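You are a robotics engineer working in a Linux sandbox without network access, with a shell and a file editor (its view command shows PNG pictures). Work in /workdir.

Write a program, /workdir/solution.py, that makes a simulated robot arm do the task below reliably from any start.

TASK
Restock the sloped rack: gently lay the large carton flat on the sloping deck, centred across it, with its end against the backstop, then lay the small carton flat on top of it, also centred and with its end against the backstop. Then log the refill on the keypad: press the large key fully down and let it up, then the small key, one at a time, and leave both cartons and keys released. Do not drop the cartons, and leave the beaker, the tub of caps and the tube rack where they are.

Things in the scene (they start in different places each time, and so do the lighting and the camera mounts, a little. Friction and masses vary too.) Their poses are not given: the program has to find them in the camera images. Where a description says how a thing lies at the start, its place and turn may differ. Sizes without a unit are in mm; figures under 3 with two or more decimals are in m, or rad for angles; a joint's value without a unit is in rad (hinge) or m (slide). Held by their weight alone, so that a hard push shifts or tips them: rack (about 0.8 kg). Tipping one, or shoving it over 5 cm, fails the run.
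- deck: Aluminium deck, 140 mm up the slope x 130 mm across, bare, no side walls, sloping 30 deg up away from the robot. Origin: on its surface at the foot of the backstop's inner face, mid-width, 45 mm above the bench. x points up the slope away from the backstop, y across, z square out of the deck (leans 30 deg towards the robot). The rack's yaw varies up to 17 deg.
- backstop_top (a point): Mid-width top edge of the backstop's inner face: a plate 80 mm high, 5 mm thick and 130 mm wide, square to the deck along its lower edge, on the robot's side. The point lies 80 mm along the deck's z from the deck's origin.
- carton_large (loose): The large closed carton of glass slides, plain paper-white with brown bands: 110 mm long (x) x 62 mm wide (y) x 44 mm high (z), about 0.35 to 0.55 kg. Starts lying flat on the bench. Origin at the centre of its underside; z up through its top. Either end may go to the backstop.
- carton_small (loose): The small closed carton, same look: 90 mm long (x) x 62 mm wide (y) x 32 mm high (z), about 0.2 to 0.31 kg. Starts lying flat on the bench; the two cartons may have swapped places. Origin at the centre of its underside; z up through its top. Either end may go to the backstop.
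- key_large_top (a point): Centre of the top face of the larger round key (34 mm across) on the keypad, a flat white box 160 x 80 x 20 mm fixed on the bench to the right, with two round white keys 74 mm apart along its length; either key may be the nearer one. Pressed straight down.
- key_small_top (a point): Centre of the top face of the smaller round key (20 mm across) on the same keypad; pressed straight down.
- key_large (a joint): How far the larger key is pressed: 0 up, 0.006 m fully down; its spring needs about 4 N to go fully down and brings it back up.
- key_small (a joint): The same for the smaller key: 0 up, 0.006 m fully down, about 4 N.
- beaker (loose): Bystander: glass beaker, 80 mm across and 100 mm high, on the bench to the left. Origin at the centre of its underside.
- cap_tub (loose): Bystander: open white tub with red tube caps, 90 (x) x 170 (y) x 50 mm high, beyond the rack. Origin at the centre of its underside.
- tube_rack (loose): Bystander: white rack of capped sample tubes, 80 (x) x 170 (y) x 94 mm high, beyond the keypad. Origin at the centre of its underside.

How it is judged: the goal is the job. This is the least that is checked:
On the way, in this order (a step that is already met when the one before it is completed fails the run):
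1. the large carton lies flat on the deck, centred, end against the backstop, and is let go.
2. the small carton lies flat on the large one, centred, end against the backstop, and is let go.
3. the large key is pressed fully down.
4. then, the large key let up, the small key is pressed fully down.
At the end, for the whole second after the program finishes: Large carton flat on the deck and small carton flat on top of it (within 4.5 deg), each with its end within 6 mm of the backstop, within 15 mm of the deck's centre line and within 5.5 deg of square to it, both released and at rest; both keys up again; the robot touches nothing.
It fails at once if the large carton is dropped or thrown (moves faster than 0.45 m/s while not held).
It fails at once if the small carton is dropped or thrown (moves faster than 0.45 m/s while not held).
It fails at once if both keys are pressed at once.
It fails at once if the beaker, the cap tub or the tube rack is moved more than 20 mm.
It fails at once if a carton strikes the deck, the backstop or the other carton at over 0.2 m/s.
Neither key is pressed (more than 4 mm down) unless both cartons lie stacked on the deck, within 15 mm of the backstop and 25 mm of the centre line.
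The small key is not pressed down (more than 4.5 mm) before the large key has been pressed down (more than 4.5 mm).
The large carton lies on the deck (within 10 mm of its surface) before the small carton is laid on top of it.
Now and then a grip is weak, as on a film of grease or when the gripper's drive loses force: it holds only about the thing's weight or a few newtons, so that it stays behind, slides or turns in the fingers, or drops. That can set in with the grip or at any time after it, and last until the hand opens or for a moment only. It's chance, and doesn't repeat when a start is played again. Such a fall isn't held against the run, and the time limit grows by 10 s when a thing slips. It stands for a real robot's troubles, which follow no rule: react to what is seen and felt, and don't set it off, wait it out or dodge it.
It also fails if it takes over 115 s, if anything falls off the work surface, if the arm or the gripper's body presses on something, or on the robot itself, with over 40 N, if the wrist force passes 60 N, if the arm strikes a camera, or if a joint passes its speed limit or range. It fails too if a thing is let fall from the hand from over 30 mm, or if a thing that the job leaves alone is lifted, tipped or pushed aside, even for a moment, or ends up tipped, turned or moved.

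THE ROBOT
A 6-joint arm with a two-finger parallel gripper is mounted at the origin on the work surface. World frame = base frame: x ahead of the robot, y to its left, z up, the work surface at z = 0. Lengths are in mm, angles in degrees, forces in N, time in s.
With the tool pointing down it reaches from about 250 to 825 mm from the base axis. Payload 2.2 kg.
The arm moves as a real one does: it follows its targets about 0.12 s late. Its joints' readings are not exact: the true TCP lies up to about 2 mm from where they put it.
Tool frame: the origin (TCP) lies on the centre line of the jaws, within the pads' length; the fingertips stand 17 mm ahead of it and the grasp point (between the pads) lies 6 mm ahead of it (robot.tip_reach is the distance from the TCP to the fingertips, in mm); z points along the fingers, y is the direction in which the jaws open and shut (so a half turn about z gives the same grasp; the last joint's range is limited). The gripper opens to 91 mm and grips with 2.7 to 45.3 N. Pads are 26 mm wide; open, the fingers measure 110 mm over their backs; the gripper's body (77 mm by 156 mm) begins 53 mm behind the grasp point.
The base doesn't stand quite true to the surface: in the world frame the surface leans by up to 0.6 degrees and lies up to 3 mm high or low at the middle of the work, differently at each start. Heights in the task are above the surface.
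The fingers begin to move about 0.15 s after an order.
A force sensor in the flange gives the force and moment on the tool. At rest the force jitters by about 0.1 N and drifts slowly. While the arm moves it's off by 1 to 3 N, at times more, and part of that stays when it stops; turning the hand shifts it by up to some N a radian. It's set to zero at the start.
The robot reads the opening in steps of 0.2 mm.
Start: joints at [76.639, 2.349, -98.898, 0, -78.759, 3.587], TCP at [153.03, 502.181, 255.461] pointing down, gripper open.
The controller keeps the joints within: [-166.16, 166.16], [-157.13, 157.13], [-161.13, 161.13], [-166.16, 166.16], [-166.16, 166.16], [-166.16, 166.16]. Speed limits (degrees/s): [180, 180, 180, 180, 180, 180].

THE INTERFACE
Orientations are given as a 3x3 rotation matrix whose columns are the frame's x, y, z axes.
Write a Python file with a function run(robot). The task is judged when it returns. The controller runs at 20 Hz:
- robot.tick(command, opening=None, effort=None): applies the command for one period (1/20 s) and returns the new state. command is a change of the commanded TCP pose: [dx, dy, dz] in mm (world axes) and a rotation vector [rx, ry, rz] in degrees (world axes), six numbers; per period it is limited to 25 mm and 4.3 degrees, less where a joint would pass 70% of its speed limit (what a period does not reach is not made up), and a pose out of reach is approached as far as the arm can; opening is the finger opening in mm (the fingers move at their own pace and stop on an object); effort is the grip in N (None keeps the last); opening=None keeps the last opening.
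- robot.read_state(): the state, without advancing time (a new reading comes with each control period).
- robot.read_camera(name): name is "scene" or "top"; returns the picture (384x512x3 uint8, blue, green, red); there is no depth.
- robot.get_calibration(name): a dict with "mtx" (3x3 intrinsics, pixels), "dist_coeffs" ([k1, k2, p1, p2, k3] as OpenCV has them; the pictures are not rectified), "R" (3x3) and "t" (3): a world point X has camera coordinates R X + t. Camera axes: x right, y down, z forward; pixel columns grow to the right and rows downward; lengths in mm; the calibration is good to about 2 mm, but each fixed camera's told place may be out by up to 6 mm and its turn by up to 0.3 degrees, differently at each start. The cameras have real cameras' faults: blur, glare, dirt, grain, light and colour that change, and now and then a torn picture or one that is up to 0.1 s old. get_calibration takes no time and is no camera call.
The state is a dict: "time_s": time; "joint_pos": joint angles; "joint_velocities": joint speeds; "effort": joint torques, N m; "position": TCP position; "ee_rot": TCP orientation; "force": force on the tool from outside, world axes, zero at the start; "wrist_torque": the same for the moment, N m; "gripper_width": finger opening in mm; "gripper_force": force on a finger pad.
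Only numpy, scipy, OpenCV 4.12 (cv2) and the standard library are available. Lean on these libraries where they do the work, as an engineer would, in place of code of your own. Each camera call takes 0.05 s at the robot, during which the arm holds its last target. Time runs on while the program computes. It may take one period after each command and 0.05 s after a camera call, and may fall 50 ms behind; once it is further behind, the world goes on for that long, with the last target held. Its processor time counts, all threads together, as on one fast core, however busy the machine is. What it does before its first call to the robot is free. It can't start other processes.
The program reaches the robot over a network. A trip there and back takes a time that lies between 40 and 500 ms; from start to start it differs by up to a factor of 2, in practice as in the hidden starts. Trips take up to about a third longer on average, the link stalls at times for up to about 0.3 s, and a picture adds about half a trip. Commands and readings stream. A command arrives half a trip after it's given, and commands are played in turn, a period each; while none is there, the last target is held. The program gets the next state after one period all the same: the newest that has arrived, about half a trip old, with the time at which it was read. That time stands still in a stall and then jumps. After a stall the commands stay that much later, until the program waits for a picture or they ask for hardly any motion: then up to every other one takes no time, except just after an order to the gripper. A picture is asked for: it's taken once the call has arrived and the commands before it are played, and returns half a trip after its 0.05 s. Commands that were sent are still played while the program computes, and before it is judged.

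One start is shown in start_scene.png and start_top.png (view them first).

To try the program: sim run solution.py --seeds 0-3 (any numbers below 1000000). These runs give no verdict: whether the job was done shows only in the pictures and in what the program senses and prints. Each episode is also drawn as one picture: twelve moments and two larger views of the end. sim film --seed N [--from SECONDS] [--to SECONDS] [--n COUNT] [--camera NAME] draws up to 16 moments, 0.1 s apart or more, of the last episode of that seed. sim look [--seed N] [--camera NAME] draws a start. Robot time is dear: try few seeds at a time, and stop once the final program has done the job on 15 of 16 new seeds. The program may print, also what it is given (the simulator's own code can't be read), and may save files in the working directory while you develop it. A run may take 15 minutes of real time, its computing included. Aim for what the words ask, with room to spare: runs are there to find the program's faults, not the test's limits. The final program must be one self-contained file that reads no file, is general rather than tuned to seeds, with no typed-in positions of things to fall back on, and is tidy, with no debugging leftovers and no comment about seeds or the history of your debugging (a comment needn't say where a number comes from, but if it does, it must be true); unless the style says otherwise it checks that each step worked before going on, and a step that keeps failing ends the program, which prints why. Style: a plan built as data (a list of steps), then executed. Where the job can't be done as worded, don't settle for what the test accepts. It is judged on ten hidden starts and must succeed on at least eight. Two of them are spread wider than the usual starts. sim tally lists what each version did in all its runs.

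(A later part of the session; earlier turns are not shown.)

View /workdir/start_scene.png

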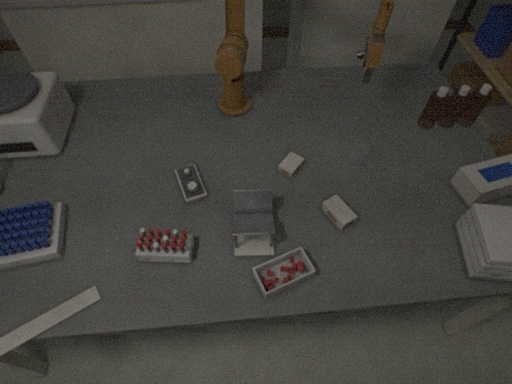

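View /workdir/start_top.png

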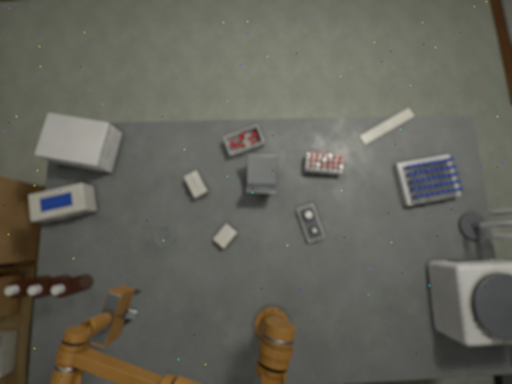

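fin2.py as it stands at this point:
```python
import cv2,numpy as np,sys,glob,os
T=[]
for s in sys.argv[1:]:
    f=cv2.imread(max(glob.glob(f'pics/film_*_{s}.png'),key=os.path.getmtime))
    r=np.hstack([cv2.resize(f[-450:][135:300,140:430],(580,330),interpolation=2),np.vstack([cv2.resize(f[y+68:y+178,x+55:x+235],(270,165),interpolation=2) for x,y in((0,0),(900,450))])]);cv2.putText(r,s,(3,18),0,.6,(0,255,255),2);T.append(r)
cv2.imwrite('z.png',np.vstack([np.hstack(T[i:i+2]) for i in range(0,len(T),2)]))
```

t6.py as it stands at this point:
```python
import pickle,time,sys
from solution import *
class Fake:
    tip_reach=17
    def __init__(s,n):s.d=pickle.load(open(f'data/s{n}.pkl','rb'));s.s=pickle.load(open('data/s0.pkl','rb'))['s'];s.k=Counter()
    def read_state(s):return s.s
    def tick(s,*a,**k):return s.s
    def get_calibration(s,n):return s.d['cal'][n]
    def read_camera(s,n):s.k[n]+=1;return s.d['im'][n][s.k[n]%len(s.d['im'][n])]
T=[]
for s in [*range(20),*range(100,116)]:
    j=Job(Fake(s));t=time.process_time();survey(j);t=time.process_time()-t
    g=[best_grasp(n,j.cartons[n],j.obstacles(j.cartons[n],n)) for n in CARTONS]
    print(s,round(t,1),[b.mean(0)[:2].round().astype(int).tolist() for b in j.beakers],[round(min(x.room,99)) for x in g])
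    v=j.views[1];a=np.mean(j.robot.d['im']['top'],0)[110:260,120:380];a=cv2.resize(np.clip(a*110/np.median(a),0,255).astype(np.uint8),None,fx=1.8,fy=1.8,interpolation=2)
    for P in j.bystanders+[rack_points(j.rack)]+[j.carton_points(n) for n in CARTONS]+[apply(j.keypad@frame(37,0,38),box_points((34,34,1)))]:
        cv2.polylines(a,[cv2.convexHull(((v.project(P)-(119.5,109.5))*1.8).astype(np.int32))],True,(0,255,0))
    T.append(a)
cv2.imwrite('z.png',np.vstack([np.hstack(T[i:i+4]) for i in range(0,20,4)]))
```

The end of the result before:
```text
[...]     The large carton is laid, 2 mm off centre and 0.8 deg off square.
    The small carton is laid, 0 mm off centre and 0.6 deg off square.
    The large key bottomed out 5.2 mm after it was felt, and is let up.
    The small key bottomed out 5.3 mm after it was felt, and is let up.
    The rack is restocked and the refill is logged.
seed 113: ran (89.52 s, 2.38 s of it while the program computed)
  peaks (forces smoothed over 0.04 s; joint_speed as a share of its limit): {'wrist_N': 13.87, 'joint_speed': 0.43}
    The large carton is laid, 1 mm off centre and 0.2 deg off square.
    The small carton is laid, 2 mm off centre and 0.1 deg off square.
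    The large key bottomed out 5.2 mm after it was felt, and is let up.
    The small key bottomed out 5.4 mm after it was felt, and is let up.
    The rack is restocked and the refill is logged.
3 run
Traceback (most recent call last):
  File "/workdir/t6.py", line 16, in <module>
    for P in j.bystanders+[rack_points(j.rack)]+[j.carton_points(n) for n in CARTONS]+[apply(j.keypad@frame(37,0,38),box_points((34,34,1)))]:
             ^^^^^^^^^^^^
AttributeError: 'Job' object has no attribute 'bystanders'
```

```bash
cd /workdir; export OMP_NUM_THREADS=1 OPENBLAS_NUM_THREADS=1; sed -i 's/j.bystanders/j.beakers+j.cap_holders/' t6.py; python3 t6.py | paste - - -; md5sum solution.py; sim run solution.py --seeds 200-207 | grep -v 'drawn\|printed'; python3 fin2.py 200 201 202 203 204 205 206 207 11 113
```

View /workdir/z.png

```text
0 1.8 [[337, 490]] [45, 39]	1 1.9 [[409, 546]] [37, 99]	2 1.8 [[397, 450]] [78, 49]
3 1.8 [[389, 522]] [99, 99]	4 1.8 [[369, 490]] [80, 95]	5 2.0 [[337, 478]] [99, 78]
6 1.9 [[365, 482]] [63, 14]	7 1.9 [[313, 438]] [81, 27]	8 2.0 [[317, 474]] [41, 39]
9 1.9 [[409, 530]] [14, 41]	10 1.9 [[393, 490]] [68, 42]	11 1.9 [[325, 454]] [0, 99]
12 1.9 [[365, 498]] [31, 16]	13 1.9 [[341, 514]] [54, 43]	14 2.0 [[377, 546]] [80, 25]
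15 2.0 [[417, 538]] [84, 60]	16 2.0 [[337, 446]] [66, 58]	17 1.9 [[369, 522]] [49, 99]
18 1.9 [[313, 486]] [63, 67]	19 1.9 [[369, 550]] [58, 64]	100 1.9 [[353, 498]] [31, 31]
101 1.9 [[321, 526]] [99, 54]	102 1.9 [[321, 534]] [76, 86]	103 1.9 [[361, 450]] [26, 99]
104 1.9 [[369, 506]] [99, 99]	105 1.9 [[389, 498]] [14, 59]	106 1.9 [[365, 502]] [99, 46]
107 1.9 [[345, 474]] [70, 41]	108 1.9 [[413, 498]] [44, 79]	109 1.9 [[385, 478]] [67, 43]
110 1.9 [[357, 522]] [68, 26]	111 1.9 [[269, 522], [297, 570], [357, 350], [365, 574], [381, 478]] [51, 72]	112 2.0 [[349, 610]] [99, 73]
113 1.9 [[373, 522]] [94, 0]	114 1.9 [[305, 490]] [95, 54]	115 1.9 [[389, 534]] [66, 42]
cb3e4b5b24cc0cdf5b43f0e142777f8a  solution.py
seed 200: ran (68.3 s, 2.08 s of it while the program computed)
  peaks (forces smoothed over 0.04 s; joint_speed as a share of its limit): {'wrist_N': 14.32, 'joint_speed': 0.46}
    The large carton is laid, 4 mm off centre and 0.4 deg off square.
    The small carton is laid, 1 mm off centre and 0.3 deg off square.
    The large key bottomed out 4.3 mm after it was felt, and is let up.
    The small key bottomed out 5.7 mm after it was felt, and is let up.
    The rack is restocked and the refill is logged.
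seed 201: ran (77.99 s, 2.01 s of it while the program computed)
  peaks (forces smoothed over 0.04 s; joint_speed as a share of its limit): {'wrist_N': 13.16, 'joint_speed': 0.54}
    The large carton is laid, 4 mm off centre and 0.8 deg off square.
    The small carton is laid, 0 mm off centre and 1.3 deg off square.
    The large key bottomed out 5.2 mm after it was felt, and is let up.
    The small key bottomed out 5.4 mm after it was felt, and is let up.
    The rack is restocked and the refill is logged.
seed 202: ran (85.78 s, 1.97 s of it while the program computed)
  peaks (forces smoothed over 0.04 s; joint_speed as a share of its limit): {'wrist_N': 13.1, 'joint_speed': 0.4}
    The large carton is laid, 0 mm off centre and 0.0 deg off square.
    The small carton is not held firmly: gripping it afresh.
    The small carton is laid, 0 mm off centre and 0.3 deg off square.
    The large key bottomed out 5.8 mm after it was felt, and is let up.
    The small key bottomed out 5.3 mm after it was felt, and is let up.
    The rack is restocked and the refill is logged.
seed 203: ran (77.59 s, 1.93 s of it while the program computed)
  peaks (forces smoothed over 0.04 s; joint_speed as a share of its limit): {'wrist_N': 16.77, 'joint_speed': 0.57}
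    The large carton is laid, 2 mm off centre and 0.6 deg off square.
    The small carton is laid, 0 mm off centre and 0.2 deg off square.
    The large key bottomed out 5.2 mm after it was felt, and is let up.
    The small key bottomed out 5.3 mm after it was felt, and is let up.
    The rack is restocked and the refill is logged.
seed 204: ran (78.2 s, 1.97 s of it while the program computed)
  peaks (forces smoothed over 0.04 s; joint_speed as a share of its limit): {'wrist_N': 16.56, 'joint_speed': 0.53}
    The large carton is laid, 4 mm off centre and 0.1 deg off square.
    The small carton is laid, 2 mm off centre and 0.2 deg off square.
    The large key bottomed out 5.8 mm after it was felt, and is let up.
    The small key bottomed out 5.9 mm after it was felt, and is let up.
    The rack is restocked and the refill is logged.
seed 205: ran (84.87 s, 1.99 s of it while the program computed)
  peaks (forces smoothed over 0.04 s; joint_speed as a share of its limit): {'wrist_N': 15.32, 'joint_speed': 0.42}
    The large carton is not held firmly: gripping it afresh.
    The large carton is laid, 0 mm off centre and 0.2 deg off square.
    The small carton is laid, 0 mm off centre and 0.7 deg off square.
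    The large key bottomed out 5.5 mm after it was felt, and is let up.
    The small key bottomed out 4.6 mm after it was felt, and is let up.
    The rack is restocked and the refill is logged.
seed 206: ran (71.42 s, 2.02 s of it while the program computed)
  peaks (forces smoothed over 0.04 s; joint_speed as a share of its limit): {'wrist_N': 13.52, 'joint_speed': 0.39}
    The large carton is laid, 2 mm off centre and 0.1 deg off square.
    The small carton is laid, 1 mm off centre and 0.4 deg off square.
    The large key bottomed out 3.9 mm after it was felt, and is let up.
    The small key bottomed out 5.6 mm after it was felt, and is let up.
    The rack is restocked and the refill is logged.
seed 207: ran (78.13 s, 2.06 s of it while the program computed)
  peaks (forces smoothed over 0.04 s; joint_speed as a share of its limit): {'wrist_N': 15.05, 'joint_speed': 0.42}
    The large carton is laid, 1 mm off centre and 0.4 deg off square.
    The small carton is laid, 0 mm off centre and 0.5 deg off square.
    The large key bottomed out 5.0 mm after it was felt, and is let up.
    The small key bottomed out 5.4 mm after it was felt, and is let up.
    The rack is restocked and the refill is logged.
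8 run
```

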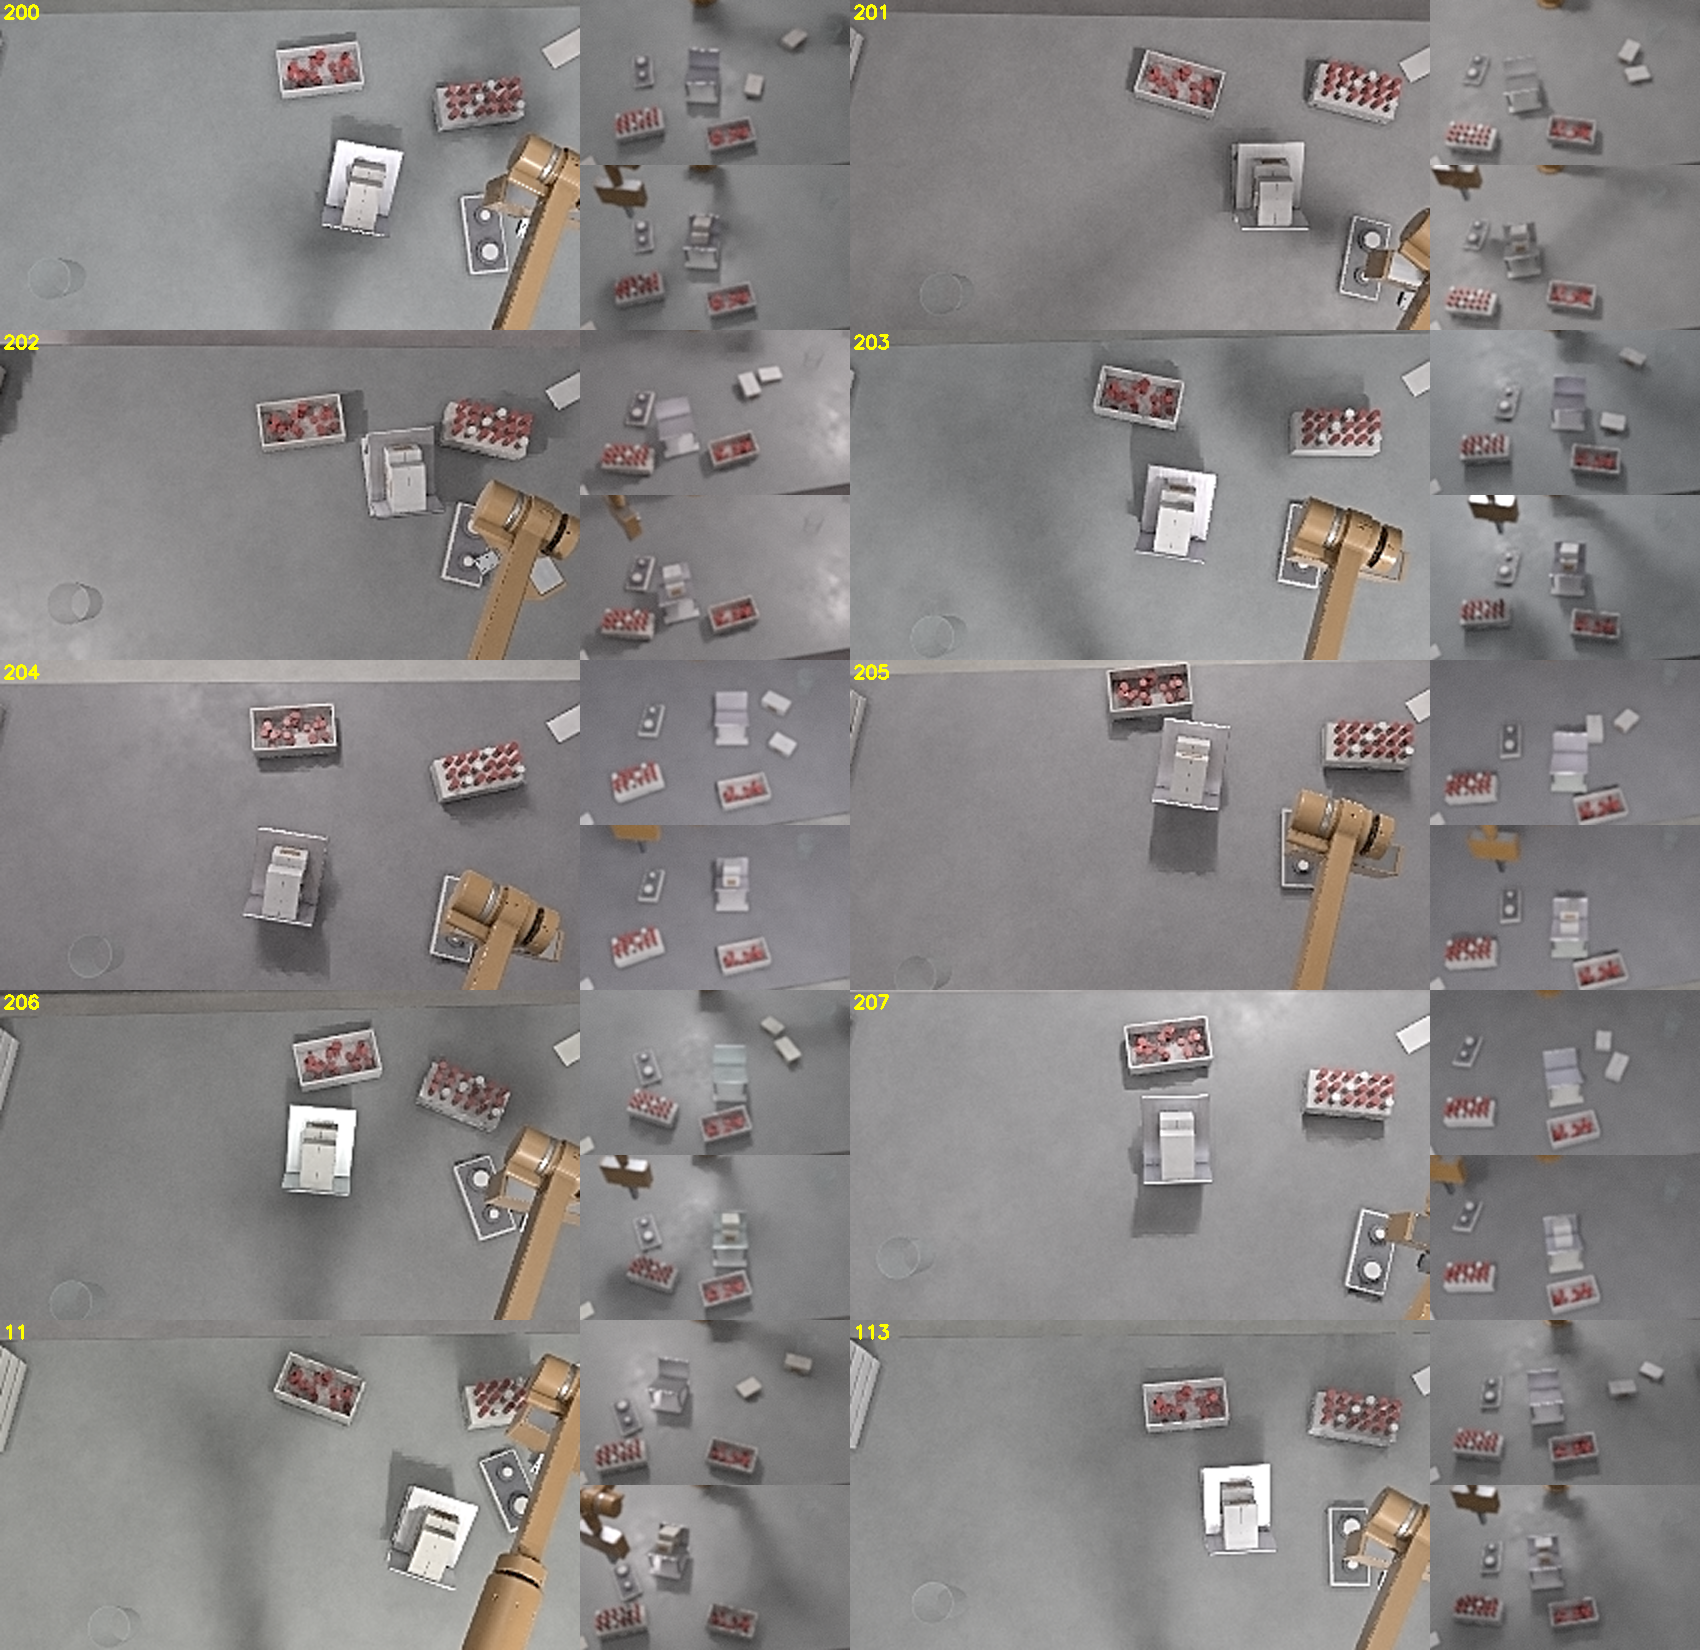

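```bash
cd /workdir; sim run solution.py --seeds 208-215 | grep -v 'drawn\|printed'; python3 fin2.py 208 209 210 211 212 213 214 215; md5sum solution.py; sim tally; grep -n 'open(\|pickle\|DEV\|seed\|global' solution.py; awk 'length>120' solution.py; wc -l solution.py; sed -n 1,45p solution.py
```

View /workdir/z.png

```text
seed 208: ran (84.18 s, 2.26 s of it while the program computed)
  peaks (forces smoothed over 0.04 s; joint_speed as a share of its limit): {'wrist_N': 13.23, 'joint_speed': 0.54}
    The large carton is laid, 1 mm off centre and 0.1 deg off square.
    The small carton is not held firmly: gripping it afresh.
    The small carton is laid, 1 mm off centre and 0.1 deg off square.
    The large key bottomed out 5.1 mm after it was felt, and is let up.
    The small key bottomed out 5.8 mm after it was felt, and is let up.
    The rack is restocked and the refill is logged.
seed 209: ran (74.68 s, 2.23 s of it while the program computed)
  peaks (forces smoothed over 0.04 s; joint_speed as a share of its limit): {'wrist_N': 14.27, 'joint_speed': 0.44}
    The large carton is laid, 2 mm off centre and 0.5 deg off square.
    The small carton is laid, 2 mm off centre and 0.4 deg off square.
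    The large key bottomed out 4.8 mm after it was felt, and is let up.
    The small key bottomed out 5.1 mm after it was felt, and is let up.
    The rack is restocked and the refill is logged.
seed 210: ran (74.03 s, 2.25 s of it while the program computed)
  peaks (forces smoothed over 0.04 s; joint_speed as a share of its limit): {'wrist_N': 13.18, 'joint_speed': 0.46}
    The large carton is laid, 5 mm off centre and 0.4 deg off square.
    The small carton is laid, 3 mm off centre and 0.4 deg off square.
    The large key bottomed out 5.7 mm after it was felt, and is let up.
    The small key bottomed out 5.4 mm after it was felt, and is let up.
    The rack is restocked and the refill is logged.
seed 211: ran (74.38 s, 2.2 s of it while the program computed)
  peaks (forces smoothed over 0.04 s; joint_speed as a share of its limit): {'wrist_N': 12.0, 'joint_speed': 0.5}
    The large carton is laid, 2 mm off centre and 0.4 deg off square.
    The small carton is laid, 2 mm off centre and 0.2 deg off square.
    The large key bottomed out 5.3 mm after it was felt, and is let up.
    The small key bottomed out 5.8 mm after it was felt, and is let up.
    The rack is restocked and the refill is logged.
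seed 212: ran (77.61 s, 2.01 s of it while the program computed)
  peaks (forces smoothed over 0.04 s; joint_speed as a share of its limit): {'wrist_N': 15.42, 'joint_speed': 0.42}
    The large carton is laid, 0 mm off centre and 0.2 deg off square.
    The small carton is laid, 1 mm off centre and 0.1 deg off square.
    The large key bottomed out 5.7 mm after it was felt, and is let up.
    The small key bottomed out 5.7 mm after it was felt, and is let up.
    The rack is restocked and the refill is logged.
seed 213: stopped at 135.01 s: out of time (135.01 s, 2.61 s of it while the program computed)
  peaks (forces smoothed over 0.04 s; joint_speed as a share of its limit): {'wrist_N': 7.3, 'joint_speed': 0.4}
    Could not lay the large carton: no backstop was felt.
    Could not lay the large carton: the carton slipped out of the fingers.
    Could not lay the large carton: no backstop was felt.
    The large carton is laid, 1 mm off centre and 0.4 deg off square.
seed 214: ran (76.72 s, 2.09 s of it while the program computed)
  peaks (forces smoothed over 0.04 s; joint_speed as a share of its limit): {'wrist_N': 15.96, 'joint_speed': 0.6}
    The large carton is laid, 5 mm off centre and 0.1 deg off square.
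    The small carton is laid, 1 mm off centre and 0.2 deg off square.
    The large key bottomed out 4.3 mm after it was felt, and is let up.
    The small key bottomed out 5.6 mm after it was felt, and is let up.
    The rack is restocked and the refill is logged.
seed 215: ran (73.5 s, 2.08 s of it while the program computed)
  peaks (forces smoothed over 0.04 s; joint_speed as a share of its limit): {'wrist_N': 15.23, 'joint_speed': 0.46}
    The large carton is laid, 6 mm off centre and 0.7 deg off square.
    The small carton is laid, 0 mm off centre and 0.5 deg off square.
    The large key bottomed out 5.3 mm after it was felt, and is let up.
    The small key bottomed out 4.5 mm after it was felt, and is let up.
    The rack is restocked and the refill is logged.
8 run
cb3e4b5b24cc0cdf5b43f0e142777f8a  solution.py
version 1, cap.py: 4 runs, on seeds 0-3; peak wrist force 0 N, highest fall 0 mm, largest shift of a thing to be left alone 0 mm
version 2, cap.py: 16 runs, on seeds 4-19; peak wrist force 0 N, highest fall 0 mm, largest shift of a thing to be left alone 0 mm
version 3, exp.py: 1 runs, on seeds 0; peak wrist force 6 N, highest fall 0 mm, largest shift of a thing to be left alone 0 mm
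version 4, dev.py: 3 runs, on seeds 4-6; peak wrist force 19 N, highest fall 0 mm, largest shift of a thing to be left alone 0 mm
version 5, dev.py: 4 runs, on seeds 9-12; peak wrist force 13 N, highest fall 0 mm, largest shift of a thing to be left alone 0 mm
version 6, dev.py: 8 runs, on seeds 13-20; peak wrist force 16 N, highest fall 0 mm, largest shift of a thing to be left alone 0 mm
version 7, droptest.py: 4 runs, on seeds 0-3; peak wrist force 14 N, highest fall 154 mm, largest shift of a thing to be left alone 0 mm
version 8, dev.py: 8 runs, on seeds 21-28; peak wrist force 14 N, highest fall 0 mm, largest shift of a thing to be left alone 0 mm
version 9, dev.py: 4 runs, on seeds 25,28-30; peak wrist force 15 N, highest fall 0 mm, largest shift of a thing to be left alone 0 mm
version 10, solution.py: 16 runs, on seeds 100-115; peak wrist force 17 N, highest fall 0 mm, largest shift of a thing to be left alone 0 mm
version 11, cap.py: 16 runs, on seeds 100-115; peak wrist force 0 N, highest fall 0 mm, largest shift of a thing to be left alone 0 mm
version 12, solution.py as it stands: 19 runs, on seeds 11,112-113,200-215; peak wrist force 17 N, highest fall 17 mm, largest shift of a thing to be left alone 2 mm
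998 solution.py
"""Restock the sloped rack with two cartons, then log the refill on the keypad.

Things are found by fitting models of their edges to both cameras' pictures. The deck, the
backstop and the keys are then met by touch. PLAN, at the end of the file, lists the steps.
"""
from collections import Counter, deque
from dataclasses import dataclass
from itertools import product
from typing import Callable

import cv2
import numpy as np
from scipy import ndimage, optimize
from scipy.spatial import KDTree
from scipy.spatial.transform import Rotation

# ---------------------------------------------------------------- dimensions (mm, degrees)

CARTONS = {"large": (110.0, 62.0, 44.0), "small": (90.0, 62.0, 32.0)}
DECK_LENGTH, DECK_WIDTH, DECK_HEIGHT, DECK_SLOPE = 140.0, 130.0, 45.0, 30.0
BACKSTOP_HEIGHT, BACKSTOP_THICKNESS = 80.0, 5.0
RACK_FOOT_END, RACK_FOOT_HEIGHT = 139.0, 3.0
KEYPAD = (160.0, 80.0, 20.0)
KEYPAD_RIM = 5.0
KEYS = {"large": (37.0, 17.0), "small": (-37.0, 10.0)}  # place along the keypad, radius
KEY_HEIGHT, KEY_TRAVEL = 38.0, 6.0
BEAKER_RADIUS, BEAKER_HEIGHT = 40.0, 100.0
CAP_TUB = (90.0, 170.0, 50.0)
TUBE_RACK = (80.0, 170.0, 94.0)

CAMERAS = ("scene", "top")
# The x and y ranges that are searched, and the spacing of the search.
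WORK_AREA = ((200.0, 830.0), (-540.0, 540.0))
BEAKER_AREA = ((220.0, 520.0), (350.0, 650.0))
CAPS_AREA = ((540.0, 960.0), (-560.0, 320.0))
GRID = 4.0


class StepFailed(Exception):
    """A step did not have its effect; the message says why."""


# ---------------------------------------------------------------- geometry

def frame(x=0.0, y=0.0, z=0.0, yaw=0.0, pitch=0.0, roll=0.0):
```

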